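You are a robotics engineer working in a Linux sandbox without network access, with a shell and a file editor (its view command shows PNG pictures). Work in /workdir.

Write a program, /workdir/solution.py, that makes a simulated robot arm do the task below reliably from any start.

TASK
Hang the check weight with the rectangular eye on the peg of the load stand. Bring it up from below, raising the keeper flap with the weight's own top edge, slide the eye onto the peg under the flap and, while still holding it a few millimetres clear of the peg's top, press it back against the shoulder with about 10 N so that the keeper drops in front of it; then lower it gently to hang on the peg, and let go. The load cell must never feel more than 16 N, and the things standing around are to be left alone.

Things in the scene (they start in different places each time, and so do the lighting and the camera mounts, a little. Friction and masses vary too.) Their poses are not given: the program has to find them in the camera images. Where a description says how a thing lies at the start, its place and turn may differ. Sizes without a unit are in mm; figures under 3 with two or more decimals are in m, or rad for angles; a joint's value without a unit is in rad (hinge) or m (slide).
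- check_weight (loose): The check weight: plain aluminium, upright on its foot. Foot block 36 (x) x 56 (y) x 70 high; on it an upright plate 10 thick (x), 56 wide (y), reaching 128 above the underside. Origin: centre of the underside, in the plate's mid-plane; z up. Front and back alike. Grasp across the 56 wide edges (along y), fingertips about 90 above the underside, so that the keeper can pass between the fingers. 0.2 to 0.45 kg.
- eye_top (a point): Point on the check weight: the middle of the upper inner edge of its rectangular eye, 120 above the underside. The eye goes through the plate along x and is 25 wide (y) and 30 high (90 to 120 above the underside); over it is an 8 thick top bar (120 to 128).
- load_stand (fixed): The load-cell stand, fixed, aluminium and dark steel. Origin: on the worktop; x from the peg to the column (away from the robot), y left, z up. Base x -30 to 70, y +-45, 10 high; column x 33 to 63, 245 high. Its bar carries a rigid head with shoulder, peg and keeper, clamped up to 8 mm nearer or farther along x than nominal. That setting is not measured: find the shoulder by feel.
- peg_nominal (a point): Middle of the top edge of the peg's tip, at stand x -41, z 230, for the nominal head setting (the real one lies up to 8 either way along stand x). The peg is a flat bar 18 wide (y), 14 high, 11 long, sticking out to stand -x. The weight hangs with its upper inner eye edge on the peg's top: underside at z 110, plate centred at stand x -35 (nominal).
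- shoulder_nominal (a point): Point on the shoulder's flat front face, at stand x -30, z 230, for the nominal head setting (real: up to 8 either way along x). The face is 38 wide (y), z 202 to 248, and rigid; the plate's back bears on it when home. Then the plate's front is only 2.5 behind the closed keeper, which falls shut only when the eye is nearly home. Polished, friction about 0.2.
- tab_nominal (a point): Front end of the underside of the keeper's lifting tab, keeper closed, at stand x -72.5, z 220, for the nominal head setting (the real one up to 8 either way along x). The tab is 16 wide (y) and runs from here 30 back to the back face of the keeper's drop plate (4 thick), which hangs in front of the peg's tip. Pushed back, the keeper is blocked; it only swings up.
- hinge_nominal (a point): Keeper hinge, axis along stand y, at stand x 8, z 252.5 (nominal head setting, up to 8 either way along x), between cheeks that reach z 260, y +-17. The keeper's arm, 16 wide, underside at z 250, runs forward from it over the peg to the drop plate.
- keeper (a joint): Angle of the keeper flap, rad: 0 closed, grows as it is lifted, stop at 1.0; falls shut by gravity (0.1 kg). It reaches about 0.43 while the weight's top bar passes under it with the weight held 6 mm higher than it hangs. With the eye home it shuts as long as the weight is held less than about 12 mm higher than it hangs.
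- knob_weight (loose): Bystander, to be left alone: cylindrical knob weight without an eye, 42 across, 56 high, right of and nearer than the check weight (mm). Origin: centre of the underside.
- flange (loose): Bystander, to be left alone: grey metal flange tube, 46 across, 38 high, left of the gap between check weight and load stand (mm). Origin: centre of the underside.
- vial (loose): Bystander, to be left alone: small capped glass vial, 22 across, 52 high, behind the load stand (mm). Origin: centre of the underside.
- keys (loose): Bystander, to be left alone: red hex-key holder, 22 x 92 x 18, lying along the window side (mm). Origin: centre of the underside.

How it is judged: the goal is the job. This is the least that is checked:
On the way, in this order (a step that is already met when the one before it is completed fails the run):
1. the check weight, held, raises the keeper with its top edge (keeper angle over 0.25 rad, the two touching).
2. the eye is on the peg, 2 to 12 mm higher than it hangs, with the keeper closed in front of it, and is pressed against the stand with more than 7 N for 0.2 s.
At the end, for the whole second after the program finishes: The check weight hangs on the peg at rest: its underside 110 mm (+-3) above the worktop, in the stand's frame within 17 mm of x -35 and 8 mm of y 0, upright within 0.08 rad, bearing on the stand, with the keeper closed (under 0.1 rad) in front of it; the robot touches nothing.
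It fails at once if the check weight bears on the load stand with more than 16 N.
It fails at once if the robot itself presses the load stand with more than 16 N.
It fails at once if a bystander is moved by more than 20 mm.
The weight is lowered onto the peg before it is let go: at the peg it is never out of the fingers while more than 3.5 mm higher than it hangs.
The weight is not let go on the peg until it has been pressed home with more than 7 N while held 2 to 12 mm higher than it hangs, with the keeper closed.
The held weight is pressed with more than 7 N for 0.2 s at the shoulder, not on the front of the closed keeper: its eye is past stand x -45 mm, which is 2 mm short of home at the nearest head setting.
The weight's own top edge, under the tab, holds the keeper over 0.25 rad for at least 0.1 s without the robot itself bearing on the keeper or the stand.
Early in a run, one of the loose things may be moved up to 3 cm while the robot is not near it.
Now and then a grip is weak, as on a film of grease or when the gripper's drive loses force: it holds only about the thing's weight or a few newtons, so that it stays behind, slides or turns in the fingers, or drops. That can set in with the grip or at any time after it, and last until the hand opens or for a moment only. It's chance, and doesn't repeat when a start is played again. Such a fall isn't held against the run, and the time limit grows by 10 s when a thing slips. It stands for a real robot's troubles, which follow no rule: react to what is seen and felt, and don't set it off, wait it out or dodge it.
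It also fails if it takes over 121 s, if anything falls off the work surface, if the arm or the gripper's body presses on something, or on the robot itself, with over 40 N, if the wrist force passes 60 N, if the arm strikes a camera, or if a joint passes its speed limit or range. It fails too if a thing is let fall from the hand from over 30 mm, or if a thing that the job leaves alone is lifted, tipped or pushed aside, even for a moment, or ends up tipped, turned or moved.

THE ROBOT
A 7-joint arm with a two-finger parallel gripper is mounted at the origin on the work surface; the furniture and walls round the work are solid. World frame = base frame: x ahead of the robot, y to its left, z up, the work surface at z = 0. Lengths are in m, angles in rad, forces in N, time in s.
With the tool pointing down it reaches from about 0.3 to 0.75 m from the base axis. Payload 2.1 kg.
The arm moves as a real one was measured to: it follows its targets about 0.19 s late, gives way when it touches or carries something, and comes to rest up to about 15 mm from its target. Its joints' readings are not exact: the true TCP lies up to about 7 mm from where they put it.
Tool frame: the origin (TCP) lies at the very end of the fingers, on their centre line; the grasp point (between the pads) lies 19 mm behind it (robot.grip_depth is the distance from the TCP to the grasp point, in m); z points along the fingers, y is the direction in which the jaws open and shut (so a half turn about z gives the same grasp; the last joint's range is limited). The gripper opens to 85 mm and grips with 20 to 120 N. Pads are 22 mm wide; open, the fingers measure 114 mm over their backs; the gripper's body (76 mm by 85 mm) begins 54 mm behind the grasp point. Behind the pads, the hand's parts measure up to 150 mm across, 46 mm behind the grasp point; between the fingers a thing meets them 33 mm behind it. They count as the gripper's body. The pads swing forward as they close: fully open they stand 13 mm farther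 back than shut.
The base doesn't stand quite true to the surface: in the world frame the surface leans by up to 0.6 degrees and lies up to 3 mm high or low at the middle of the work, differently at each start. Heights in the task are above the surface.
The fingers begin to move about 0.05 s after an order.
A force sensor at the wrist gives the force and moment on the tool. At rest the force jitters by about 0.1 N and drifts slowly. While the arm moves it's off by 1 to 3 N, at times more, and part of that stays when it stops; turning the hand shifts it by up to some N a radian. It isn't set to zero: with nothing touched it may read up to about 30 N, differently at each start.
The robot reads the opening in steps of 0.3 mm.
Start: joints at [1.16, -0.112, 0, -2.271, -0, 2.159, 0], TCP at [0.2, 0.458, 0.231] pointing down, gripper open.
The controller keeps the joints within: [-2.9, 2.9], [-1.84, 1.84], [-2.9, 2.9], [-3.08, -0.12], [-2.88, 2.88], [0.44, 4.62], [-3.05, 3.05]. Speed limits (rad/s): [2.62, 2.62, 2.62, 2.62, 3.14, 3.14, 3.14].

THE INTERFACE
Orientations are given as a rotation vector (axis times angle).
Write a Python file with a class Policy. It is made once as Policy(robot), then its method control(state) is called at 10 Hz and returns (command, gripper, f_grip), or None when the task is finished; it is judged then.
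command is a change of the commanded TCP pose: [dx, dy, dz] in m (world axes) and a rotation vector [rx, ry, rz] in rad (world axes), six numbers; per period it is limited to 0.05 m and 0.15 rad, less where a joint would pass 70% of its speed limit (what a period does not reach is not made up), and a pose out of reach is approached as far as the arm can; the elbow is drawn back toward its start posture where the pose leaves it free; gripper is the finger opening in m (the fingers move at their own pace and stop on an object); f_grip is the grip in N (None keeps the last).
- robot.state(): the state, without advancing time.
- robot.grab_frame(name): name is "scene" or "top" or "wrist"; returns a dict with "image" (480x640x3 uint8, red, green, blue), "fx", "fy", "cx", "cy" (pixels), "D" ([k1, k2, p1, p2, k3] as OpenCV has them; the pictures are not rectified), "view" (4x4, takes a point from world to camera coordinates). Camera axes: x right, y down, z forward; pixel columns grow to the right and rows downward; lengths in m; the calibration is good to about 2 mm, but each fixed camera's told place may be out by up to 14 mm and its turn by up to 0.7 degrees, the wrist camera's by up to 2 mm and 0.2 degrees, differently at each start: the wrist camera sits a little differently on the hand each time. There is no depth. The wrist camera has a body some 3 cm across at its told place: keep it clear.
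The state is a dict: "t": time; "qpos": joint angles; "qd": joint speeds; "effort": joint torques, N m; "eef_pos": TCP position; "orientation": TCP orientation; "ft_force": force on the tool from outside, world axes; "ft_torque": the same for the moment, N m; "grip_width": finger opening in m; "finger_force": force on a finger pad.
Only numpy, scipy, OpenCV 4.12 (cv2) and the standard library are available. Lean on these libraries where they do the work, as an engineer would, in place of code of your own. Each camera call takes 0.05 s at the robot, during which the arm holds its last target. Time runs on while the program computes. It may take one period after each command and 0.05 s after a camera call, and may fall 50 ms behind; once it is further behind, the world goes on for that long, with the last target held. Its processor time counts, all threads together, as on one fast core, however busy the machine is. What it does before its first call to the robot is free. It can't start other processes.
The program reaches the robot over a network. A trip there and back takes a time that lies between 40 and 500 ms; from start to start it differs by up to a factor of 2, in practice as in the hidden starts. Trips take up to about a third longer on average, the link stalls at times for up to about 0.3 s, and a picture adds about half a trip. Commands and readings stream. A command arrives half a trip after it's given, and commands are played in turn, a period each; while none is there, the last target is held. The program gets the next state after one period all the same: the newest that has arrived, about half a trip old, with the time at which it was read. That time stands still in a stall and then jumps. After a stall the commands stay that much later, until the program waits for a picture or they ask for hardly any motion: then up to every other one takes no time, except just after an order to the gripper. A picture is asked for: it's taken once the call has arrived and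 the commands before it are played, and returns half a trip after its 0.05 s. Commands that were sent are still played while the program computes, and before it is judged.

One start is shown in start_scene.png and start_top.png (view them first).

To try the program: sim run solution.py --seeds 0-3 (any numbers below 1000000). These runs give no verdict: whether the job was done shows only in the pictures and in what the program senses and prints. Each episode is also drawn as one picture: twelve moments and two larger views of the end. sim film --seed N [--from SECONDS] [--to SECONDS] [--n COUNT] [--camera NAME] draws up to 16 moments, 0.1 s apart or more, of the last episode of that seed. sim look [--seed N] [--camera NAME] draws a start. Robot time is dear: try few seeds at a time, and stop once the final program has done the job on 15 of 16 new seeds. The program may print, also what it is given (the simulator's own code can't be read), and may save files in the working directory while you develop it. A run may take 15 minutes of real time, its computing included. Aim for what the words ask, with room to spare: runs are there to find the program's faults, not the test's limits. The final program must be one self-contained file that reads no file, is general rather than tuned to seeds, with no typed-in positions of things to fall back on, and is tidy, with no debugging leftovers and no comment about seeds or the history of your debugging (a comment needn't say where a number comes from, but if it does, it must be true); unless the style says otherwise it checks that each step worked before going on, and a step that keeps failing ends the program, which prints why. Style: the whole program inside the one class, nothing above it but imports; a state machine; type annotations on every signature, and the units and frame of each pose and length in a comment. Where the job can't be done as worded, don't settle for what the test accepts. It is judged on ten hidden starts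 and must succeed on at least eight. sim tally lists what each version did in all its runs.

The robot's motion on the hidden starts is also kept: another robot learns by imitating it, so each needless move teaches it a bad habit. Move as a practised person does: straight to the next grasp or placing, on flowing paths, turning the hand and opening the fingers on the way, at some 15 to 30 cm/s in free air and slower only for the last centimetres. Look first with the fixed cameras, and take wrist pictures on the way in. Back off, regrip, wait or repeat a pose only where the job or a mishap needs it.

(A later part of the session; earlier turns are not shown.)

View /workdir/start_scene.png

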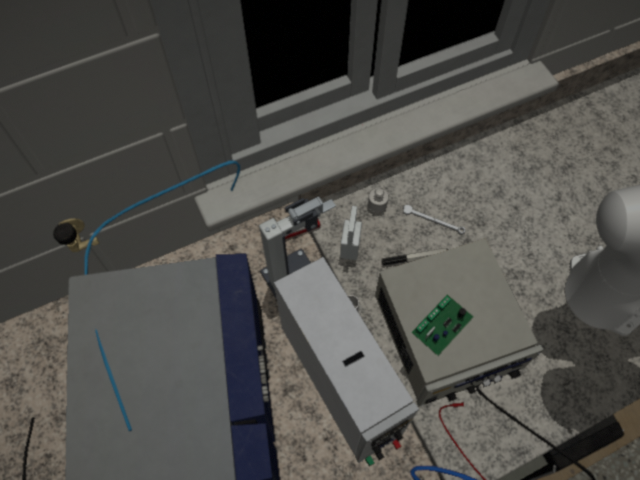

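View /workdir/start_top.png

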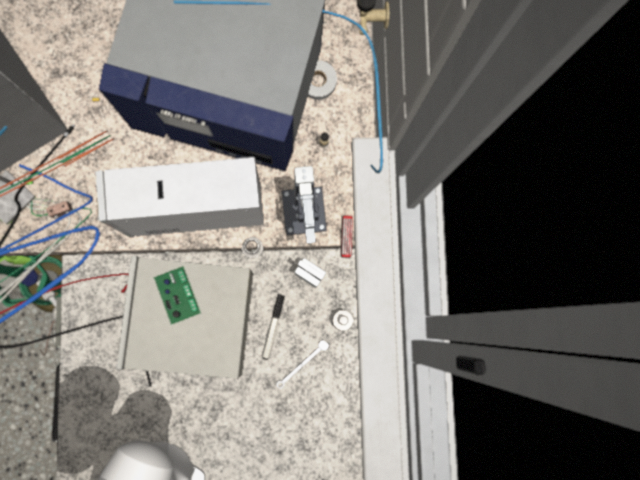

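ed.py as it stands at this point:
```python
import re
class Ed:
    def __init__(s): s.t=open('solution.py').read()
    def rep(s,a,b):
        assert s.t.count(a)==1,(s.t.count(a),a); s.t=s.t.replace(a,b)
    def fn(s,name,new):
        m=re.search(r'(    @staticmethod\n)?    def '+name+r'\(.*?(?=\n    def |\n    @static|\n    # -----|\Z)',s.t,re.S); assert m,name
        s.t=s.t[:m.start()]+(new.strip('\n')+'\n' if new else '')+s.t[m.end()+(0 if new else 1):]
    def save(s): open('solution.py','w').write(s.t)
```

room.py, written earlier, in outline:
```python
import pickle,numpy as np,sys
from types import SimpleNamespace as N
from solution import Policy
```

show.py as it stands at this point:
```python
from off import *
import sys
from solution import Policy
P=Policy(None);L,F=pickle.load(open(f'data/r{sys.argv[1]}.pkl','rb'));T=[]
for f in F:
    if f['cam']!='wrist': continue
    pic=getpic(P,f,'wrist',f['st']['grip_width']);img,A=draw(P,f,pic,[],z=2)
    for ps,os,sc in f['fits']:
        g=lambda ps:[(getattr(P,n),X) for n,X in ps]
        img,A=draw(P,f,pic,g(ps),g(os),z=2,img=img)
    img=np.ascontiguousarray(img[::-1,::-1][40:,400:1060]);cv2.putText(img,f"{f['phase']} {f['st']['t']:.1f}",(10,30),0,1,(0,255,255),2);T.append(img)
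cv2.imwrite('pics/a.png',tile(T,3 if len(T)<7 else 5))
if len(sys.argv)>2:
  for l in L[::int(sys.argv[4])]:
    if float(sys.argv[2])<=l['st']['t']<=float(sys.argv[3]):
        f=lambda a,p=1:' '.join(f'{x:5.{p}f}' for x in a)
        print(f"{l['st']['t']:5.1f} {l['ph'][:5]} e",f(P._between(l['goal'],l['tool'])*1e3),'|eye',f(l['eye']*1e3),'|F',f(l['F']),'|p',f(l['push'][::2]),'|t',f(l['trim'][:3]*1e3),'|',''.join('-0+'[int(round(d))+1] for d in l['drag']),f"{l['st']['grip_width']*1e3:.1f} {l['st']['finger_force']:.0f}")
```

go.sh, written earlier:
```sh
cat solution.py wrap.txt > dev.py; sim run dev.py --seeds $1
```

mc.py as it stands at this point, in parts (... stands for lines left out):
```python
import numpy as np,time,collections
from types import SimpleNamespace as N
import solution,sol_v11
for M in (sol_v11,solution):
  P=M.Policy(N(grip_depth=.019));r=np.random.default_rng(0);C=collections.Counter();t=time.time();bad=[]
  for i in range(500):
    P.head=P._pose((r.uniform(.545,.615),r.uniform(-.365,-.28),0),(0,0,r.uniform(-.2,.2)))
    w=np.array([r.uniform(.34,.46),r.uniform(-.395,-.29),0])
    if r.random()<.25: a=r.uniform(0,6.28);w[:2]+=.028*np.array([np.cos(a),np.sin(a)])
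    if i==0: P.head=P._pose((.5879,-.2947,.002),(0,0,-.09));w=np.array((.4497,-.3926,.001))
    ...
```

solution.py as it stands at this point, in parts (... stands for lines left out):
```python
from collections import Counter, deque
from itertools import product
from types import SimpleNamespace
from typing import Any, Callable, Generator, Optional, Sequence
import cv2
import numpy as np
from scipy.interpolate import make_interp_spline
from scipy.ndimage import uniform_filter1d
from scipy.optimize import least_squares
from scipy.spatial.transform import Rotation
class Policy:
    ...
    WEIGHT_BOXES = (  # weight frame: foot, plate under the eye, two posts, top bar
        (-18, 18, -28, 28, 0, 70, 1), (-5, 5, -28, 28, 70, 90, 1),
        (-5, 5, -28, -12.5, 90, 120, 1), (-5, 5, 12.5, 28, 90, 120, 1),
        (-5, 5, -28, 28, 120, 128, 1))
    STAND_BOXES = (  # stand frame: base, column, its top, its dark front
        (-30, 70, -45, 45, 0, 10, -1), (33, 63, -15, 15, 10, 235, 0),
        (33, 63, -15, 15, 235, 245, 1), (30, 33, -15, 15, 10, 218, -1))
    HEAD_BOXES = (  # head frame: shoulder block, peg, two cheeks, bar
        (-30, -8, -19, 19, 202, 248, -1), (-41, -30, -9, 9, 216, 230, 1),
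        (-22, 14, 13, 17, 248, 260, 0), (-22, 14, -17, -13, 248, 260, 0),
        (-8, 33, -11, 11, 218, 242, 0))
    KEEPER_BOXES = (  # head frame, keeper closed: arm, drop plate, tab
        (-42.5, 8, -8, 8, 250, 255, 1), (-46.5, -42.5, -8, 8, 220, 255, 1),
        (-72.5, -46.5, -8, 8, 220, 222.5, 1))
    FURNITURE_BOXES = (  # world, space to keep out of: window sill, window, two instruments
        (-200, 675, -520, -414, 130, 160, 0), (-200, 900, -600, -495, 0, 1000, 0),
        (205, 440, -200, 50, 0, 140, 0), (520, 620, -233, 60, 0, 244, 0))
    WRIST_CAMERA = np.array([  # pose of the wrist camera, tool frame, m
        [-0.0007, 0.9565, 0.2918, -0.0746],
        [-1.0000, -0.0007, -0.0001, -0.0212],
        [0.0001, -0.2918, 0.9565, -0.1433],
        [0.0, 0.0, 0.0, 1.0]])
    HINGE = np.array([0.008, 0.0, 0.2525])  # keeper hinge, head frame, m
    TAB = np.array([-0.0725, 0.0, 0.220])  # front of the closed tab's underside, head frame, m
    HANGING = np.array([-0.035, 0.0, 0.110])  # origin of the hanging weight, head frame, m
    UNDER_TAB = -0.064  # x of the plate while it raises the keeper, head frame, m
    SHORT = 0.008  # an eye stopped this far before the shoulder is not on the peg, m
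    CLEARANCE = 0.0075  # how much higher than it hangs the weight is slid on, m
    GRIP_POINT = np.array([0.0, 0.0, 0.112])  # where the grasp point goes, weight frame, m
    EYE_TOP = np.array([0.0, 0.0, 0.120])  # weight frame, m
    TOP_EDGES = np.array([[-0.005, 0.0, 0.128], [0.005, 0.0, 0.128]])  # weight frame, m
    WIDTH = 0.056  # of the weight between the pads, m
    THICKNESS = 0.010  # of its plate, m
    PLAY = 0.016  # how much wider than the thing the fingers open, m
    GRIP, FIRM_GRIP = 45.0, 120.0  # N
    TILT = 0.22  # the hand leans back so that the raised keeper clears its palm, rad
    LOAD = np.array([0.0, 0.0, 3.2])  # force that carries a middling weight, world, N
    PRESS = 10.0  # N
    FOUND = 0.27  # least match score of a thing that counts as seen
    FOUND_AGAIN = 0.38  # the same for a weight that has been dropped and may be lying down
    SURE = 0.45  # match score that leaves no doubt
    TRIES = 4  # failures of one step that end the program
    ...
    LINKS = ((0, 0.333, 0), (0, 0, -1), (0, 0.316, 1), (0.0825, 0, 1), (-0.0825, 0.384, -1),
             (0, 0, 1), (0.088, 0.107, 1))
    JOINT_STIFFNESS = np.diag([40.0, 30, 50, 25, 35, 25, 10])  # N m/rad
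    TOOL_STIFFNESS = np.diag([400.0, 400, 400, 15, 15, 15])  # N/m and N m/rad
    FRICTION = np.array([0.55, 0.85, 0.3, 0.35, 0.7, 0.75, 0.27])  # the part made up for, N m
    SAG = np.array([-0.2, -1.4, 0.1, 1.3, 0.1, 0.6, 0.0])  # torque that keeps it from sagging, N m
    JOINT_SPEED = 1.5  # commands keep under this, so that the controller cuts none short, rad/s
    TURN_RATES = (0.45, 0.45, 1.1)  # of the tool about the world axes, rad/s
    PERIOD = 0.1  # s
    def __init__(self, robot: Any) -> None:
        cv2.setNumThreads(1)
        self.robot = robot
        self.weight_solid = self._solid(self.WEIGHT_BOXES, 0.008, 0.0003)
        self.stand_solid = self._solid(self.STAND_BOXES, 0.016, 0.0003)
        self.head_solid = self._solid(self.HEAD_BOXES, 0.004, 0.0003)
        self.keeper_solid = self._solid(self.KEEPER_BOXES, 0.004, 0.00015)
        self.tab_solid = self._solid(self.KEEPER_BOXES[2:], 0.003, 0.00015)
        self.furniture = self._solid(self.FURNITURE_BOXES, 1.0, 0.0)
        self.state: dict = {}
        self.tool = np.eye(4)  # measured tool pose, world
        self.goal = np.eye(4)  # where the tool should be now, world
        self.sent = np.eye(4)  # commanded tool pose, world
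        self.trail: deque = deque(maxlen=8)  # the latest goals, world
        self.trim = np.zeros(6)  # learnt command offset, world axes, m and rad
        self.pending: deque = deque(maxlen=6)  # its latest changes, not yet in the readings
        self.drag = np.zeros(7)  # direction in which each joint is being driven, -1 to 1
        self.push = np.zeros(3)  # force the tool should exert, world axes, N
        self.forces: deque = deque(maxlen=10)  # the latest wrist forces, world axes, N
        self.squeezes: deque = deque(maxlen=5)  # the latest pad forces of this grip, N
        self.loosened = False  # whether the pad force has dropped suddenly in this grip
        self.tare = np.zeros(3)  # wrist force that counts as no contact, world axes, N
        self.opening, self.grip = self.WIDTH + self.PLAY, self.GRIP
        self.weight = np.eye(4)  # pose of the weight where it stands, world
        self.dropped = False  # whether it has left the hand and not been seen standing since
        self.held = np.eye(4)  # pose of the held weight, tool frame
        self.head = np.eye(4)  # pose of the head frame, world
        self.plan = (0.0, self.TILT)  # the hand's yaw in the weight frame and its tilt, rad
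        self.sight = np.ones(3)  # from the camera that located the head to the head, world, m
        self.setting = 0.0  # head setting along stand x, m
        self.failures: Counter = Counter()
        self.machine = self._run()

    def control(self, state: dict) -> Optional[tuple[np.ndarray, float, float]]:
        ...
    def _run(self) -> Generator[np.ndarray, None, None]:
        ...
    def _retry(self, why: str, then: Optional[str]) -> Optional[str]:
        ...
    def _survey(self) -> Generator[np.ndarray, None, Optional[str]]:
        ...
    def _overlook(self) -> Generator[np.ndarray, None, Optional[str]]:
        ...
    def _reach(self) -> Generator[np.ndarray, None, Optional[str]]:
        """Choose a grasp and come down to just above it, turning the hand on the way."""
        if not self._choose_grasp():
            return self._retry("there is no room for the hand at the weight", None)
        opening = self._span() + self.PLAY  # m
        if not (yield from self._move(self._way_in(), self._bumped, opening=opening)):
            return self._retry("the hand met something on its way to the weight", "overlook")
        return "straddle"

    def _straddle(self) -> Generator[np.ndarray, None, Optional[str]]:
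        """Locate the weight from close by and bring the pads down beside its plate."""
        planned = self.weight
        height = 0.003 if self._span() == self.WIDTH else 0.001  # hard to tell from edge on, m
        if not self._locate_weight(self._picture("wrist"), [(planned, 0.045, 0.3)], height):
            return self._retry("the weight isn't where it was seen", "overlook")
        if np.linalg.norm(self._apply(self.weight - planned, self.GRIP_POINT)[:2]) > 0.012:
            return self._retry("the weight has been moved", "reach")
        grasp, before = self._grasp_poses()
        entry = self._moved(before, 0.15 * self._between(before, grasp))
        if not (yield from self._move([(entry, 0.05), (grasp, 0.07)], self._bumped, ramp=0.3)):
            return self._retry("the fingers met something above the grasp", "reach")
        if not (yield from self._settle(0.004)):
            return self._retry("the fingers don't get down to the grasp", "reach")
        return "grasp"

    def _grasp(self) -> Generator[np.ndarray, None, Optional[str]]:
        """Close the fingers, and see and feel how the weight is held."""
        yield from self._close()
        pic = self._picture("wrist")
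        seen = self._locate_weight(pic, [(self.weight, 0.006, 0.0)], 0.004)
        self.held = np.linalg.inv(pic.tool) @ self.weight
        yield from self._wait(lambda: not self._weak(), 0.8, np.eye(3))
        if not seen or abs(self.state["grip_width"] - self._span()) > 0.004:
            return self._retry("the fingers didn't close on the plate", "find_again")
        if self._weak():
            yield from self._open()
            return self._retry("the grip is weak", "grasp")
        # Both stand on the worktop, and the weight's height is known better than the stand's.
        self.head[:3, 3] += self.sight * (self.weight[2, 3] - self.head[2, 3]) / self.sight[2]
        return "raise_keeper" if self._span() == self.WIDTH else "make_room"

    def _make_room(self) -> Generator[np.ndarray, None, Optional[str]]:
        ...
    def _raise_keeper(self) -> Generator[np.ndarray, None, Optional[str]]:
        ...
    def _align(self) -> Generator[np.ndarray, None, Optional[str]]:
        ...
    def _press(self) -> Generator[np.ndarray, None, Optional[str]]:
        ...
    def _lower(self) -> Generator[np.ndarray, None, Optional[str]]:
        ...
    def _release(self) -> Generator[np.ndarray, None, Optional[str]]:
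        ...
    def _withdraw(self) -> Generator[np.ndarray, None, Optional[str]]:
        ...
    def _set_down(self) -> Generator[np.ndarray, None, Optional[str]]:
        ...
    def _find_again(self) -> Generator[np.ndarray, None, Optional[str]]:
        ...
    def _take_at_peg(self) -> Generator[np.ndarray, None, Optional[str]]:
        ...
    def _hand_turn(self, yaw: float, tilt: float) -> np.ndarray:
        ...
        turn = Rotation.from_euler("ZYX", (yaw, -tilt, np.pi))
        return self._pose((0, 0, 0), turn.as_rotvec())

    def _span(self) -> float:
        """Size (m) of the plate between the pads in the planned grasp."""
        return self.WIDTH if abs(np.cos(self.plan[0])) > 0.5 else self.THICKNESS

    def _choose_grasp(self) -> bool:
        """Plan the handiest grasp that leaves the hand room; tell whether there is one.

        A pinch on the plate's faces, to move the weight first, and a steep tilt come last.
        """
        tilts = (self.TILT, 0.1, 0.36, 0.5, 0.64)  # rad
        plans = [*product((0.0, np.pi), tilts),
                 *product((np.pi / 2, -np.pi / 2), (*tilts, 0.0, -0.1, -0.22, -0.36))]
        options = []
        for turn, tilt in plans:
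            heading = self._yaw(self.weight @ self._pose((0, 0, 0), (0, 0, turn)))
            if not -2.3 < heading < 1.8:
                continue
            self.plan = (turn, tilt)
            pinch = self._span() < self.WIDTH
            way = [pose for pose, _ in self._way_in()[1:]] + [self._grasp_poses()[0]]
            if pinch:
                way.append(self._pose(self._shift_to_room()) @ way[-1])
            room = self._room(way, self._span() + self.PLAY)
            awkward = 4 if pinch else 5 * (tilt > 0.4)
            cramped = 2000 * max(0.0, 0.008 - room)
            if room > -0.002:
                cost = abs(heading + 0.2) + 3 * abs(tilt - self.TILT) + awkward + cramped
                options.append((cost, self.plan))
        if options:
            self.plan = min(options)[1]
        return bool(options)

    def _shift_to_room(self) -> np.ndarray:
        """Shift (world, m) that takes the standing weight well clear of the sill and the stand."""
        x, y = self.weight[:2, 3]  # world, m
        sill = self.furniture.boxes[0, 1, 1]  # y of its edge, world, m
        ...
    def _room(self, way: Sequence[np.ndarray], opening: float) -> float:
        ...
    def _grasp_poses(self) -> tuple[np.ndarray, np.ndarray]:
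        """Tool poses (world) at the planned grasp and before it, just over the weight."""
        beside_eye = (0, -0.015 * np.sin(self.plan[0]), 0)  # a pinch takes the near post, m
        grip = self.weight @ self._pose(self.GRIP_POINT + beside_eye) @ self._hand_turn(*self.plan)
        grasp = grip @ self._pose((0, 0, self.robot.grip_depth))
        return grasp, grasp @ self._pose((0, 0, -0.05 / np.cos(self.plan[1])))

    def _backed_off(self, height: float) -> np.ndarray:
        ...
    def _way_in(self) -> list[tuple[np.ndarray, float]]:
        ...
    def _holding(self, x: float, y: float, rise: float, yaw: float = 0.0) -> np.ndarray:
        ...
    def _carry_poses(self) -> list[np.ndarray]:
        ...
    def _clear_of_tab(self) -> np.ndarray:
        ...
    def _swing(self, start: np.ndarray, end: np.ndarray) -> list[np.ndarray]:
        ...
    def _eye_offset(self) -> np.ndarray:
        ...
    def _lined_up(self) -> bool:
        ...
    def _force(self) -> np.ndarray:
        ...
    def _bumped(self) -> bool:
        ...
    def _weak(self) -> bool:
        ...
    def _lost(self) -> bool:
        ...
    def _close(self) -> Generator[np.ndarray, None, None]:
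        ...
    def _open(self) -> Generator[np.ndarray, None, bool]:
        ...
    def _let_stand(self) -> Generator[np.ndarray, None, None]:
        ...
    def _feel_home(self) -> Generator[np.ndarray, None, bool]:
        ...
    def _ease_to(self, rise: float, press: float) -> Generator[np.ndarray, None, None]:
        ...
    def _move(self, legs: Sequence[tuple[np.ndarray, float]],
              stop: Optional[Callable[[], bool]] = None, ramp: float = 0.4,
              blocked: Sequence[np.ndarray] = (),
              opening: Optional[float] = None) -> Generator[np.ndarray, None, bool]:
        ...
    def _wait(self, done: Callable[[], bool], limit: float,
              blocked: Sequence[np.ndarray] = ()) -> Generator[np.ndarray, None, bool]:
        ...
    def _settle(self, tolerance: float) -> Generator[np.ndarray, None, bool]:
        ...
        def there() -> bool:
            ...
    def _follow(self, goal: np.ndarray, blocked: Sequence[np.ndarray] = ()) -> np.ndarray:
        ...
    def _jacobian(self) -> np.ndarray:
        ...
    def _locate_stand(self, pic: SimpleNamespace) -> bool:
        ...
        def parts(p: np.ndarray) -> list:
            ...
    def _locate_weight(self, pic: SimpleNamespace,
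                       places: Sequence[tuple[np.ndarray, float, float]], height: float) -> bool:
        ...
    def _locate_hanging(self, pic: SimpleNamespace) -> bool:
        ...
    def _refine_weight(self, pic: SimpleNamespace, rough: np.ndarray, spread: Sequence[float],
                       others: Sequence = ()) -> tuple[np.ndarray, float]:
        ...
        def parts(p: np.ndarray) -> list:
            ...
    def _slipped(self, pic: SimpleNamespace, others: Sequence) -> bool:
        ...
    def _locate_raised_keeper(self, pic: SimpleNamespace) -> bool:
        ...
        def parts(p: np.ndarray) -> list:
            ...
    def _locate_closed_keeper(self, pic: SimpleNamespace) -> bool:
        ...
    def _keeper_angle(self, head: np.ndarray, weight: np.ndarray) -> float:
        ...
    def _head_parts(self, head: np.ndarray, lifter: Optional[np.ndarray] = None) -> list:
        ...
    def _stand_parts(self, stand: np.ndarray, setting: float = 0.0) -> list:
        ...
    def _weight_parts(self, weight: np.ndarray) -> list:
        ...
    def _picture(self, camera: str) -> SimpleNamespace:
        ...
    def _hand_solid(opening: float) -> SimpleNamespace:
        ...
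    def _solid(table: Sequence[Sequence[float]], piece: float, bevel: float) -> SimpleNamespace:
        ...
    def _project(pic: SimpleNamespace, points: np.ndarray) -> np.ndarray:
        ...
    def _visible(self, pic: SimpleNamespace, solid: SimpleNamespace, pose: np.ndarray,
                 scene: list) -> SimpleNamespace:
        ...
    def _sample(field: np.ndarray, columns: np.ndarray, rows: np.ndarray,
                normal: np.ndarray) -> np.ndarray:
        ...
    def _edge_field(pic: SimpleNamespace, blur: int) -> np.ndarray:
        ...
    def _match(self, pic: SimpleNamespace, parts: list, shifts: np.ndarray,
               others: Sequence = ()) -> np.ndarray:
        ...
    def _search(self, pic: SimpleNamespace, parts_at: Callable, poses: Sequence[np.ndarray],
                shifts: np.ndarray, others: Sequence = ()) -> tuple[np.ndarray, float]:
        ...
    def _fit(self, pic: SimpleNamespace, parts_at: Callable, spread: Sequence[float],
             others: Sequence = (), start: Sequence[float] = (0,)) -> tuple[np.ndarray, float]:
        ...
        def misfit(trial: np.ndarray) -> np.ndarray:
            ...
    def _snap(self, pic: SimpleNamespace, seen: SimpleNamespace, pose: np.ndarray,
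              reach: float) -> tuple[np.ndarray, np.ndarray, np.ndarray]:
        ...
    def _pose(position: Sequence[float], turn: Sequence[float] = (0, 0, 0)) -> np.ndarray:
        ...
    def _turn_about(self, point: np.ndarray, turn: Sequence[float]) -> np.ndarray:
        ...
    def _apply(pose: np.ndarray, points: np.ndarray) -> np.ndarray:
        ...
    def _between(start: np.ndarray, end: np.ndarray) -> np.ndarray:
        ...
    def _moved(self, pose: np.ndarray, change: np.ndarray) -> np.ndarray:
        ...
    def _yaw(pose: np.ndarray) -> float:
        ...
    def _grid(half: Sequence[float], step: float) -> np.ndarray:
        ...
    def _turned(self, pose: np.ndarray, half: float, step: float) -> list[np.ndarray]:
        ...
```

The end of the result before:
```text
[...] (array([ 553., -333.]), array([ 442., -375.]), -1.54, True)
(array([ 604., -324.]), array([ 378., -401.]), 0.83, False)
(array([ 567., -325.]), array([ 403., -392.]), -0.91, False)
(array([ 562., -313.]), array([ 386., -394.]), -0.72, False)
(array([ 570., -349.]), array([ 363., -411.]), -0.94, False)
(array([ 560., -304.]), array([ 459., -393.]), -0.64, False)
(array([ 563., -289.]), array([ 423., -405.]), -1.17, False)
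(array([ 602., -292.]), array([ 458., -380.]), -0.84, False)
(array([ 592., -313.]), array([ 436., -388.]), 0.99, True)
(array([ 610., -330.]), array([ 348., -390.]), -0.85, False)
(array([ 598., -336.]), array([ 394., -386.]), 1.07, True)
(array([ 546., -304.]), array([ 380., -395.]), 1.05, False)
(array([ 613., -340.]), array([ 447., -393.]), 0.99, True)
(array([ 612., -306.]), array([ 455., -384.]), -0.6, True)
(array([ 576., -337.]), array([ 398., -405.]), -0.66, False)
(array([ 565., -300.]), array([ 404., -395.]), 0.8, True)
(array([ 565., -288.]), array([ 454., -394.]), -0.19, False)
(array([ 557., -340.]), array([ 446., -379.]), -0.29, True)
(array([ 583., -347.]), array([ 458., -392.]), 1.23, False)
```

```bash
cd /workdir && cat > e14.py <<'EOF'
from ed import *
e=Ed()
e.rep('''        beside_eye = (0, -0.015 * np.sin(self.plan[0]), 0)  # a pinch takes the near post, m
        grip = self.weight @ self._pose(self.GRIP_POINT + beside_eye) @ self._hand_turn(*self.plan)
''','''        side = np.sin(self.plan[0])
        corner = (0, -0.019 * side, 0.012 * abs(side))  # a pinch takes the near top corner, m
        grip = self.weight @ self._pose(self.GRIP_POINT + corner) @ self._hand_turn(*self.plan)
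''')
e.save()
EOF
python3 e14.py; sed -i 's/for M in (sol_v11,solution)/for M in (solution,)/' mc.py; python3 mc.py
python3 - <<'EOF'
import sys;sys.path.insert(0,'/workdir')
from room import *
for turn in (np.pi/2,-np.pi/2):
    for tilt in (-.36,-.22,-.1,0,.1,.22):
        P.plan=(turn,tilt);way=[p for p,_ in P._way_in()[1:]]+[P._grasp_poses()[0]];way.append(P._pose(P._shift_to_room())@way[-1])
        print(np.round(P.plan,2),round(P._room(way,P._span()+P.PLAY)*1e3,1),detail(way,P._span()+P.PLAY))
EOF
```

```text
True (-1.5707963267948966, 0.0) 0.005063012068565669
[(('direct', 0.1, ''), 21), (('direct', 0.1, 'tight'), 1), (('direct', 0.22, ''), 277), (('direct', 0.36, ''), 25), (('direct', 0.36, 'tight'), 1), (('direct', 0.5, ''), 1), (('direct', 0.64, ''), 14), (('direct', 0.64, 'tight'), 3), (('none',), 14), (('pinch', -0.36, ''), 2), (('pinch', -0.36, 'tight'), 1), (('pinch', -0.22, ''), 3), (('pinch', -0.22, 'tight'), 1), (('pinch', -0.1, ''), 6), (('pinch', 0.0, ''), 5), (('pinch', 0.1, ''), 6), (('pinch', 0.1, 'tight'), 1), (('pinch', 0.22, ''), 82), (('pinch', 0.36, ''), 5), (('pinch', 0.5, ''), 5), (('pinch', 0.64, ''), 3), (('pinch', 0.64, 'tight'), 3)] 0.0424052209854126
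(array([ 603., -298.]), array([ 445., -389.]), -1.1, True)
(array([ 566., -308.]), array([ 434., -377.]), 1.34, True)
(array([ 595., -326.]), array([ 435., -385.]), -0.95, True)
(array([ 568., -285.]), array([ 422., -411.]), 0.91, False)
(array([ 568., -344.]), array([ 395., -407.]), 1.13, False)
(array([ 591., -350.]), array([ 459., -393.]), -0.52, True)
(array([ 592., -300.]), array([ 443., -395.]), -0.62, False)
(array([ 550., -307.]), array([ 420., -373.]), -0.55, True)
(array([ 566., -281.]), array([ 441., -378.]), 1.44, True)
(array([ 553., -333.]), array([ 442., -375.]), -1.54, True)
(array([ 604., -324.]), array([ 378., -401.]), 0.83, True)
(array([ 567., -325.]), array([ 403., -392.]), -0.91, False)
(array([ 562., -313.]), array([ 386., -394.]), -0.72, False)
(array([ 570., -349.]), array([ 363., -411.]), -0.94, False)
(array([ 560., -304.]), array([ 459., -393.]), -0.64, False)
(array([ 563., -289.]), array([ 423., -405.]), -1.17, False)
(array([ 602., -292.]), array([ 458., -380.]), -0.84, False)
(array([ 610., -330.]), array([ 348., -390.]), -0.85, False)
(array([ 598., -336.]), array([ 394., -386.]), 1.07, True)
(array([ 546., -304.]), array([ 380., -395.]), 1.05, False)
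(array([ 613., -340.]), array([ 447., -393.]), 0.99, True)
(array([ 576., -337.]), array([ 398., -405.]), -0.66, False)
(array([ 565., -288.]), array([ 454., -394.]), -0.19, False)
(array([ 557., -340.]), array([ 446., -379.]), -0.29, True)
(array([ 583., -347.]), array([ 458., -392.]), 1.23, False)
[ 1.57 -0.36] -6.7 ['solid0 box0 step13 ball[ -8.  21. -50.   7.] -6.7']
[ 1.57 -0.22] -7.0 ['solid0 box0 step13 ball[ -8.  21. -50.   7.] -7.0']
[ 1.57 -0.1 ] -7.0 ['solid0 box0 step13 ball[ -8.  21. -50.   7.] -7.0', 'solid0 box1 step13 ball[ -75.  -21. -143.   28.] 3.5']
[1.57 0.  ] -8.8 ['solid0 box0 step13 ball[ -8.  21. -50.   7.] -7.0', 'solid0 box1 step0 ball[ -75.  -21. -143.   28.] -8.8']
[1.57 0.1 ] -28.0 ['solid0 box0 step13 ball[ -8. -21. -50.   7.] -7.0', 'solid0 box1 step0 ball[ -75.  -21. -143.   28.] -28.0']
[1.57 0.22] -55.0 ['solid0 box0 step13 ball[ -8. -21. -50.   7.] -7.0', 'solid0 box1 step0 ball[   0.    0. -340.   55.] -55.0']
[-1.57 -0.36] -55.0 ['solid0 box0 step12 ball[  9. -39. -57.   7.] 0.1', 'solid0 box1 step0 ball[   0.    0. -280.   55.] -55.0']
[-1.57 -0.22] -40.0 ['solid0 box0 step13 ball[  9. -39. -57.   7.] 4.7', 'solid0 box1 step0 ball[  60.    0. -210.   40.] -40.0']
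[-1.57 -0.1 ] -8.2 ['solid0 box0 step13 ball[  9. -39. -57.   7.] 9.0', 'solid0 box1 step0 ball[  60.    0. -210.   40.] -8.2']
[-1.57  0.  ] 5.1 ['solid3 box2 step13 ball[ -75.  -21. -143.   28.] 5.1']
[-1.57  0.1 ] -6.2 ['solid3 box1 step11 ball[ -75.  -21. -143.   28.] 11.3', 'solid3 box2 step13 ball[ -75.  -21. -143.   28.] -6.2']
[-1.57  0.22] -15.9 ['solid3 box0 step10 ball[ -75.  -21. -143.   28.] 11.7', 'solid3 box1 step10 ball[ -75.  -21. -143.   28.] 7.7', 'solid3 box2 step13 ball[ -75.  -21. -143.   28.] -15.9']
```

```bash
cd /workdir && grep -n "self.plan" solution.py; cat > e15.py <<'EOF'
from ed import *
e=Ed()
e.rep('''        self.plan = (0.0, self.TILT)  # the hand's yaw in the weight frame and its tilt, rad
''','''        self.plan = (0.0, self.TILT)  # the hand's yaw in the weight frame and its tilt, rad
        self.corner = 0  # +-1 for a pinch on that side of the plate (weight y), else 0
''')
e.rep('''        side = np.sin(self.plan[0])
        corner = (0, -0.019 * side, 0.012 * abs(side))  # a pinch takes the near top corner, m
        grip = self.weight @ self._pose(self.GRIP_POINT + corner) @ self._hand_turn(*self.plan)
''','''        point = self.PINCH_POINT * (1, self.corner, 1) if self.corner else self.GRIP_POINT
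        grip = self.weight @ self._pose(point) @ self._hand_turn(*self.plan)
''')
e.rep('''    EYE_TOP = np''','''    PINCH_POINT = np.array([0.0, 0.018, 0.122])  # the same for a pinch on a top corner
    EYE_TOP = np''')
e.rep("return self.WIDTH if abs(np.cos(self.plan[0])) > 0.5 else self.THICKNESS","return self.THICKNESS if self.corner else self.WIDTH")
e.rep('height = 0.003 if self._span() == self.WIDTH else 0.001 ','height = 0.001 if self.corner else 0.003 ')
e.rep('return "raise_keeper" if self._span() == self.WIDTH else "make_room"','return "make_room" if self.corner else "raise_keeper"')
e.fn('_choose_grasp','''
    def _choose_grasp(self) -> bool:
        """Plan the handiest grasp that leaves the hand room; tell whether there is one.

        A pinch on the plate's faces, to move the weight first, and a steep tilt come last.
        """
        across = product((0.0, np.pi), (0.1, self.TILT, 0.36, 0.5, 0.64), (0,))
        pinches = product((np.pi / 2, -np.pi / 2), np.linspace(-0.6, 0.6, 11), (-1, 1))
        best, least = None, np.inf
        for turn, tilt, corner in (*across, *pinches):
            heading = self._yaw(self.weight @ self._pose((0, 0, 0), (0, 0, turn)))
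            awkward = 4.2 + 0.2 * corner * np.sin(turn) if corner else 5 * (tilt > 0.4)
            cost = abs(heading + 0.2) + 3 * abs(tilt - self.TILT) + awkward
            if cost > least or not -2.3 < heading < 1.8:
                continue
            self.plan, self.corner = (turn, tilt), corner
            way = [pose for pose, _ in self._way_in()[1:]] + [self._grasp_poses()[0]]
            if corner:
                way.append(self._pose(self._shift_to_room()) @ way[-1])
            room = self._room(way, self._span() + self.PLAY)
            cost += 2000 * max(0.0, 0.008 - room)
            if room > -0.002 and cost < least:
                best, least = (self.plan, corner), cost
        if best:
            self.plan, self.corner = best
        return best is not None
''')
e.save()
EOF
python3 e15.py; sed -i 's/,P.plan\[1\],/,round(float(P.plan[1]),2),/' mc.py; python3 mc.py
```

```text
110:        self.plan = (0.0, self.TILT)  # the hand's yaw in the weight frame and its tilt, rad
386:        return self.WIDTH if abs(np.cos(self.plan[0])) > 0.5 else self.THICKNESS
401:            self.plan = (turn, tilt)
411:                options.append((cost, self.plan))
413:            self.plan = min(options)[1]
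445:        side = np.sin(self.plan[0])
447:        grip = self.weight @ self._pose(self.GRIP_POINT + corner) @ self._hand_turn(*self.plan)
449:        return grasp, grasp @ self._pose((0, 0, -0.05 / np.cos(self.plan[1])))
True (1.5707963267948966, np.float64(0.0)) 0.011499787451628985
[(('direct', 0.1, ''), 21), (('direct', 0.1, 'tight'), 1), (('direct', 0.22, ''), 277), (('direct', 0.36, ''), 25), (('direct', 0.36, 'tight'), 1), (('direct', 0.5, ''), 1), (('direct', 0.64, ''), 8), (('direct', 0.64, 'tight'), 2), (('none',), 9), (('pinch', -0.48, ''), 1), (('pinch', -0.36, ''), 1), (('pinch', -0.24, ''), 2), (('pinch', -0.24, 'tight'), 1), (('pinch', -0.12, ''), 2), (('pinch', -0.12, 'tight'), 1), (('pinch', 0.0, ''), 8), (('pinch', 0.0, 'tight'), 1), (('pinch', 0.12, ''), 18), (('pinch', 0.24, ''), 86), (('pinch', 0.36, ''), 5), (('pinch', 0.48, ''), 2), (('pinch', 0.6, ''), 3), (('pinch', 0.6, 'tight'), 4)] 0.024097249507904053
(array([ 603., -298.]), array([ 445., -389.]), -1.1, True)
(array([ 566., -308.]), array([ 434., -377.]), 1.34, True)
(array([ 595., -326.]), array([ 435., -385.]), -0.95, True)
(array([ 568., -285.]), array([ 422., -411.]), 0.91, False)
(array([ 568., -344.]), array([ 395., -407.]), 1.13, False)
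(array([ 591., -350.]), array([ 459., -393.]), -0.52, True)
(array([ 566., -281.]), array([ 441., -378.]), 1.44, True)
(array([ 553., -333.]), array([ 442., -375.]), -1.54, True)
(array([ 604., -324.]), array([ 378., -401.]), 0.83, True)
(array([ 567., -325.]), array([ 403., -392.]), -0.91, False)
(array([ 570., -349.]), array([ 363., -411.]), -0.94, False)
(array([ 560., -304.]), array([ 459., -393.]), -0.64, True)
(array([ 563., -289.]), array([ 423., -405.]), -1.17, False)
(array([ 592., -313.]), array([ 436., -388.]), 0.99, True)
(array([ 598., -336.]), array([ 394., -386.]), 1.07, True)
(array([ 546., -304.]), array([ 380., -395.]), 1.05, False)
(array([ 613., -340.]), array([ 447., -393.]), 0.99, True)
(array([ 576., -337.]), array([ 398., -405.]), -0.66, False)
(array([ 557., -340.]), array([ 446., -379.]), -0.29, False)
(array([ 583., -347.]), array([ 458., -392.]), 1.23, False)
```

```bash
cd /workdir && sh go.sh 204,206,4
```

```text
seed 204: ran (38.85 s, 0.5 s of it while the program computed)
  peaks (forces smoothed over 0.04 s; joint_speed as a share of its limit): {'wrist_N': 10.62, 'joint_speed': 0.39}
  printed:
    Going to 'overlook': the weight isn't where it was seen.
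    Going to 'reach': the weight stood too close to something for its grasp.
    The weight hangs on the peg behind the keeper.
    3408 head [ 587.  -296.6    3. ] -0.1 set 5.6 W [ 449.6 -392.8    1.2] -0.3 plan 0.00 0.22 lean [ 3.7 12.1]
    survey@0.7 | overlook@4.0[0.65, 0.58] | reach@6.9 | straddle@6.9[0.22] | overlook@9.7[0.59, 0.61] | reach@12.6 | straddle@14.5[0.36] | grasp@15.7[0.57] | make_room@18.2 | reach@20.4 | straddle@22.6[0.64] | grasp@23.8[0.59] | raise_keeper@27.1 | align@29.4[0.53, '0.5px', 0.48] eye[-18.3   1.2   7.6] F[-0.2  0.3 -0.3] | press@33.6[0.58, '0.5px', 0.51] eye[-0.   0.3  7.7] F[-10.   -0.1   1.1] | lower@35.2 eye[-0.7 -2.2 -0.3] F[-2.5  0.7  2.8] | release@36.8[0.56]
seed 206: ran (35.52 s, 0.47 s of it while the program computed)
  peaks (forces smoothed over 0.04 s; joint_speed as a share of its limit): {'wrist_N': 9.75, 'joint_speed': 0.43}
  printed:
    Going to 'reach': the weight stood too close to something for its grasp.
    Going to 'press': the grip gave way under the press.
    The weight hangs on the peg behind the keeper.
    7294 head [ 599.2 -318.3   -0.8] -0.05 set 1.5 W [ 423.4 -359.1   -0.6] -0.45 plan 0.00 0.22 lean [-0.4  7.4]
    survey@0.7 | overlook@4.0[0.54, 0.6] | reach@6.6 | straddle@8.5[0.53] | grasp@9.6[0.58] | make_room@11.5 | reach@13.6 | straddle@15.7[0.67] | grasp@16.2[0.61] | raise_keeper@19.7 | align@22.0[0.56, '1.1px', 0.42] eye[-18.1   1.2   7.5] F[0.1 0.1 0.3] | press@27.1[0.55, 'SLIP15.8px', 0.54] eye[-2.4  0.2  3.3] F[0.3 0.  0.7] | press@30.5[0.57, '0.9px', 0.53] eye[-0.1  1.6  7.6] F[-9.   0.9  2.4] | lower@32.0 eye[-0.5 -3.1 -0.3] F[-3.2  1.3  4. ] | release@33.6[0.61]
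seed 4: ran (32.71 s, 0.44 s of it while the program computed)
  peaks (forces smoothed over 0.04 s; joint_speed as a share of its limit): {'wrist_N': 10.42, 'joint_speed': 0.67}
  printed:
    Going to 'reach': the weight stood too close to something for its grasp.
    The weight hangs on the peg behind the keeper.
    3799 head [ 610.2 -312.2    3. ] -0.14 set 6.1 W [ 432.1 -391.3    0.9] 0.87 plan 0.00 0.22 lean [ 4.2 13.7]
    survey@0.7 | overlook@4.0[0.54, 0.65] | reach@6.8 | straddle@8.8[0.55] | grasp@9.8[0.44] | make_room@11.8 | reach@14.2 | straddle@16.0[0.64] | grasp@17.0[0.61] | raise_keeper@20.3 | align@23.1[0.55, '0.3px', 0.43] eye[-20.2   1.2   6.8] F[0.3 0.2 0.1] | press@27.8[0.63, '0.5px', 0.45] eye[-0.1 -0.5  8.6] F[-9.2 -1.3  1.2] | lower@29.3 eye[-0.4 -0.8 -0.2] F[-2.1  0.5  2.8] | release@30.8[0.6]
seed 4 drawn, picture: /workdir/pics/film_55_4.png
seed 204 drawn, picture: /workdir/pics/film_55_204.png
seed 206 drawn, picture: /workdir/pics/film_55_206.png
3 run
```

```bash
cd /workdir && python3 show.py 3408 && python3 - <<'EOF'
import cv2
a=cv2.imread('/workdir/pics/a.png');print(a.shape);cv2.imwrite('/workdir/pics/a.png',cv2.resize(a[:a.shape[0]//2],None,fx=.6,fy=.6))
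EOF
```

View /workdir/pics/a.png

```text
(1840, 3300, 3)
```

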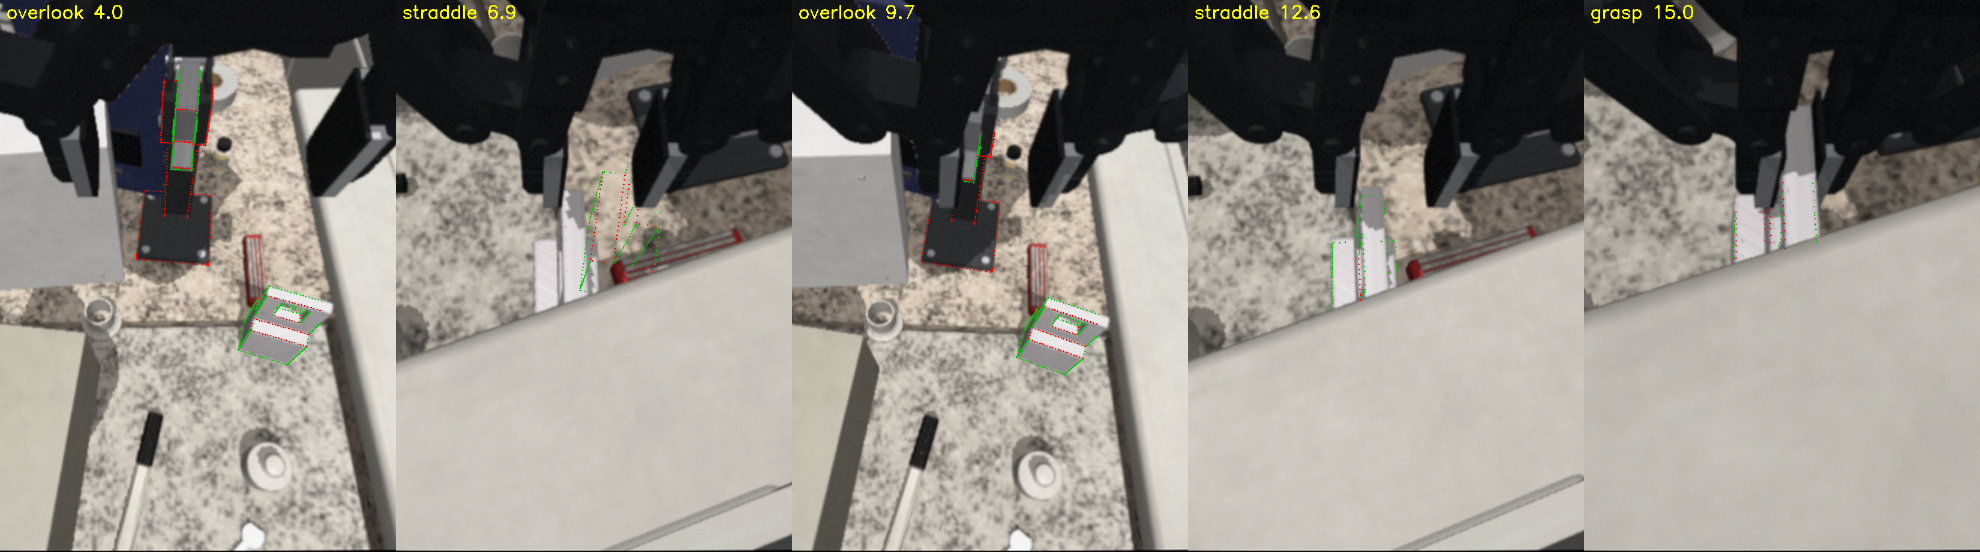

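```bash
cd /workdir && python3 show.py 7294 21.5 30.5 2; python3 - <<'EOF'
import pickle,cv2
L,F=pickle.load(open('/workdir/data/r7294.pkl','rb'))
print(' '.join(f"{l['st']['t']:.1f}:{l['st']['finger_force']:.1f}" for l in L if 15.7<l['st']['t']<28))
a=cv2.imread('/workdir/pics/a.png');cv2.imwrite('/workdir/pics/a.png',cv2.resize(a[a.shape[0]//2:,:2640],None,fx=.7,fy=.7))
EOF
```

View /workdir/pics/a.png

```text
 21.6 align e  -3.7   2.1   0.5   2.9   1.5   1.6 |eye -19.6   1.8   8.0 |F   0.4   0.1   0.3 |p   0.0   3.2 |t  -0.6  -2.7   3.3 | ++-+-0+ 55.3 49
 21.8 align e  -2.7   1.7   0.4   2.5   1.2   1.2 |eye -18.6   1.5   7.9 |F   0.4  -0.0   0.2 |p   0.0   3.2 |t  -0.6  -2.9   3.3 | ++-+-0+ 55.3 49
 22.0 press e  -3.1   1.4  -0.0   2.5   1.5   0.9 |eye -18.1   1.2   7.5 |F   0.1   0.1   0.3 |p   0.0   3.2 |t  -0.6  -3.0   3.3 | ++-+-0+ 55.3 49
 22.2 press e  -6.3   1.5  -0.4   2.8   2.1   0.8 |eye -18.1   1.2   7.1 |F   0.3   0.1   0.2 |p   0.0   3.2 |t  -0.6  -3.3   3.5 | ++-+--+ 55.3 49
 22.4 press e  -9.5   1.7  -0.6   2.8   2.4   0.6 |eye -18.1   1.1   7.0 |F   0.4   0.1   0.2 |p   0.0   3.2 |t  -0.6  -3.6   3.6 | ++0+--+ 55.3 49
 22.6 press e -12.2   1.7  -0.6   2.2   2.4   0.4 |eye -17.6   1.0   7.0 |F   0.1  -0.2   0.2 |p   0.0   3.2 |t  -0.6  -3.8   3.7 | ++0+--+ 55.3 49
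 22.8 press e -12.1   1.0   0.0   0.6   0.1   0.3 |eye -14.3   0.4   7.5 |F   0.3  -0.2   0.1 |p   0.0   3.2 |t  -0.6  -3.8   3.7 | ++0+--+ 55.3 49
 23.0 press e  -9.4   0.2   1.0  -0.8  -3.2   0.2 |eye  -9.5  -0.2   8.5 |F   1.2   0.1   0.3 |p   0.0   3.2 |t  -0.6  -3.7   3.4 | ++0+--+ 55.3 49
 23.2 press e  -4.7  -0.0   2.0  -1.9  -6.6   0.3 |eye  -4.9  -0.2   9.5 |F   1.2   0.1   0.3 |p   1.6   3.2 |t  -0.6  -3.6   3.5 | ++-+--+ 55.3 49
 23.4 press e  -1.9  -0.2   2.1  -1.6  -5.1   0.4 |eye  -2.0  -0.3   9.6 |F   0.1  -0.1   0.7 |p   3.2   3.2 |t  -0.6  -3.6   2.8 | ++-+--+ 55.3 49
 23.6 press e  -1.2  -0.6   1.8  -0.9  -2.6  -0.1 |eye  -1.2  -0.7   9.3 |F  -0.6   0.1   0.8 |p   4.8   3.2 |t  -0.6  -3.4   3.1 | ++-+--+ 55.3 49
 23.8 press e  -1.1  -0.7   1.7  -0.7  -0.7  -0.7 |eye  -1.1  -0.7   9.2 |F  -1.8  -0.0   1.1 |p   6.4   3.2 |t  -0.6  -3.1   3.2 | ++0+--+ 55.3 49
 24.0 press e  -1.1  -0.7   1.6  -0.9   0.4  -1.3 |eye  -1.0  -0.7   9.1 |F  -3.0  -0.1   1.3 |p   8.0   3.2 |t  -0.6  -3.0   3.2 | ++0+--+ 55.3 49
 24.2 press e  -1.0  -0.6   1.6  -1.1   1.2  -1.9 |eye  -0.9  -0.7   9.1 |F  -3.8  -0.1   1.1 |p   9.6   3.2 |t  -0.6  -2.9   3.1 | ++0+--+ 55.3 49
 24.4 press e  -0.8  -0.6   1.6  -1.3   1.4  -2.2 |eye  -0.8  -0.6   9.1 |F  -5.0  -0.5   1.2 |p  11.2   3.2 |t  -0.6  -2.7   3.1 | 0+0+0-0 55.3 49
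 24.6 press e  -0.6  -0.6   1.7  -1.4   1.2  -2.0 |eye  -0.5  -0.6   9.2 |F  -5.7  -0.4   1.3 |p  12.6   3.2 |t  -0.6  -2.6   3.1 | 0+000-0 55.3 49
 24.8 press e  -0.3  -0.6   1.7  -1.5   0.9  -1.8 |eye  -0.2  -0.6   9.2 |F  -6.3  -0.5   1.2 |p  13.7   3.2 |t  -0.6  -2.4   3.1 | 0+000-0 55.3 48
 25.0 press e   0.1  -0.6   1.9  -1.7   0.6  -1.5 |eye   0.2  -0.6   9.4 |F  -6.3  -0.5   1.3 |p  14.8   3.2 |t  -0.6  -2.3   3.1 | 0+000-- 55.3 48
 25.2 press e   0.9  -0.6   2.1  -2.1  -0.2  -0.9 |eye   0.9  -0.5   9.6 |F  -6.3  -0.5   1.3 |p  16.2   3.2 |t  -0.5  -2.2   2.6 | 0+00+-- 55.3 48
 25.4 press e   1.7  -0.7   2.4  -2.5  -1.0  -0.4 |eye   1.7  -0.5   9.9 |F  -6.3  -0.4   1.2 |p  17.7   3.2 |t  -0.5  -2.1   1.7 | ++00+0- 55.3 48
 25.6 press e   2.4  -0.7   2.7  -2.9  -1.8   0.1 |eye   2.4  -0.5  10.2 |F  -6.2  -0.6   1.2 |p  -0.0   3.2 |t  -0.5  -1.9   1.1 | ++00+0- 55.3 48
 26.3 press e   2.2  -0.6  -0.4  -1.0   0.3   0.4 |eye  -2.1   0.4   3.5 |F   0.1   0.1   0.7 |p  -0.0   3.2 |t  -0.5  -1.8   1.3 | ++0+0-0 53.8 126
 26.5 press e   0.7  -0.5  -1.6  -0.6  -0.7   0.1 |eye  -2.4   0.2   3.3 |F   0.3   0.1   0.7 |p  -0.0   3.2 |t  -0.5  -1.6   1.7 | ++0+0-+ 53.8 126
 26.6 press e  -0.5  -0.2  -2.6  -0.5  -2.0   0.3 |eye  -2.4   0.2   3.3 |F   0.3   0.1   0.8 |p  -0.0   3.2 |t  -0.5  -1.5   1.6 | ++0+--+ 53.8 126
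 26.9 press e  -1.7   0.1  -3.6  -0.3  -3.4   0.5 |eye  -2.4   0.2   3.3 |F   0.2   0.1   0.8 |p  -0.0   3.2 |t  -0.5  -1.5   1.4 | ++0+--+ 53.8 126
 27.1 press e  -2.3   0.3  -4.2  -0.2  -4.0   0.6 |eye  -2.4   0.2   3.3 |F   0.3  -0.1   0.6 |p  -0.0   3.2 |t  -0.5  -1.4   1.7 | ++0+--+ 53.8 126
 27.3 press e  -1.8   0.9  -3.4   0.6  -3.3   1.9 |eye  -1.9   0.8   4.1 |F   0.1  -0.0   0.9 |p   0.8   3.2 |t  -0.5  -1.5   2.2 | ++-+--+ 53.8 126
 27.6 press e  -0.8   1.4  -1.6   1.6  -3.1   2.3 |eye  -0.9   1.3   5.9 |F   0.3   0.1   0.9 |p   2.4   3.2 |t  -0.5  -1.8   2.2 | ++-+--+ 53.8 126
 27.7 press e  -0.4   1.6  -0.3   2.6  -2.2   2.0 |eye  -0.5   1.6   7.1 |F  -0.2   0.0   1.0 |p   4.0   3.2 |t  -0.6  -2.4   1.9 | ++-+--+ 53.8 126
 27.9 press e  -0.3   1.7  -0.1   2.9  -1.8   1.8 |eye  -0.4   1.6   7.4 |F  -0.5   0.1   0.7 |p   5.6   3.2 |t  -0.6  -2.7   1.9 | ++-+--+ 53.8 126
 28.1 press e  -0.3   1.6   0.0   2.2  -1.3   1.7 |eye  -0.4   1.5   7.5 |F  -1.3  -0.1   0.6 |p   7.2   3.2 |t  -0.6  -3.0   2.0 | ++-+--+ 53.8 126
 28.3 press e  -0.3   1.6   0.0   1.8  -0.4   1.7 |eye  -0.4   1.5   7.5 |F  -2.6   0.2   1.0 |p   8.8   3.2 |t  -0.6  -3.3   2.1 | ++-+--+ 53.8 126
 28.5 press e  -0.3   1.6   0.0   1.5   0.9   1.7 |eye  -0.3   1.5   7.6 |F  -4.0   0.2   1.2 |p  10.4   3.2 |t  -0.6  -3.7   2.0 | 0+-+--+ 53.8 126
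 28.7 press e  -0.2   1.6   0.1   1.3   1.9   1.7 |eye  -0.3   1.5   7.6 |F  -5.2   0.4   1.5 |p  12.0   3.2 |t  -0.6  -4.1   2.0 | 0+-+--+ 53.8 126
 28.9 press e  -0.2   1.6   0.1   1.3   2.7   1.8 |eye  -0.2   1.5   7.6 |F  -6.4   0.7   1.6 |p  13.1   3.2 |t  -0.7  -4.4   2.0 | 0+-+-0+ 53.8 126
 29.1 press e  -0.2   1.6   0.1   1.2   2.8   1.8 |eye  -0.2   1.5   7.6 |F  -7.6   0.7   1.9 |p  13.4   3.2 |t  -0.7  -4.7   2.0 | 0+-+-0+ 53.8 126
 29.4 press e  -0.1   1.6   0.1   1.1   2.8   1.9 |eye  -0.1   1.5   7.6 |F  -8.6   0.9   2.0 |p  13.6   3.2 |t  -0.7  -5.1   2.0 | 0+-+-++ 53.8 126
 29.5 press e  -0.1   1.6   0.1   1.1   2.8   1.9 |eye  -0.1   1.5   7.6 |F  -8.9   0.8   2.2 |p  13.9   3.2 |t  -0.7  -5.4   2.0 | 0+-+-+0 53.8 126
 29.7 press e  -0.1   1.6   0.1   1.1   2.8   1.9 |eye  -0.1   1.6   7.6 |F  -9.0   0.9   2.3 |p  14.3   3.2 |t  -0.7  -5.8   2.0 | 0+-+0+0 53.8 126
15.7:0.0 15.8:0.0 15.9:0.0 16.0:0.0 16.1:0.0 16.2:47.3 16.8:48.6 16.9:48.6 17.0:48.6 17.1:48.6 17.2:48.2 17.3:48.2 17.4:48.3 17.5:48.3 17.6:48.3 17.7:48.3 17.8:48.2 17.9:48.2 18.0:48.2 18.1:48.2 18.2:48.2 18.3:48.2 18.4:48.2 18.5:48.2 18.6:48.2 18.7:48.2 18.8:48.2 18.9:48.2 19.0:48.2 19.1:48.2 19.2:48.2 19.3:48.2 19.4:48.5 19.5:48.5 19.6:48.5 19.7:48.5 20.4:48.5 20.5:48.5 20.6:48.5 20.7:48.5 20.8:48.5 20.9:48.5 21.0:48.5 21.1:48.5 21.2:48.5 21.3:48.5 21.4:48.5 21.5:48.5 21.6:48.5 21.7:48.5 21.8:48.5 21.9:48.5 22.0:48.5 22.1:48.5 22.2:48.5 22.3:48.5 22.4:48.5 22.4:48.5 22.6:48.5 22.7:48.5 22.8:48.5 22.9:48.5 23.0:48.5 23.1:48.5 23.2:48.5 23.3:48.5 23.4:48.5 23.5:48.5 23.6:48.5 23.7:48.5 23.8:48.6 23.9:48.6 24.0:48.6 24.1:48.7 24.2:48.7 24.3:48.7 24.4:48.7 24.5:48.6 24.6:48.6 24.7:48.5 24.8:48.4 24.9:48.3 25.0:48.2 25.0:48.2 25.2:48.0 25.3:47.9 25.4:47.9 25.4:47.9 25.6:47.9 25.7:47.8 26.3:126.4 26.4:126.4 26.5:126.4 26.6:126.4 26.6:126.4 26.9:126.4 26.9:126.4 27.0:126.4 27.1:126.4 27.2:126.4 27.3:126.4 27.4:126.4 27.6:126.4 27.6:126.4 27.7:126.4 27.9:126.4 27.9:126.4
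```

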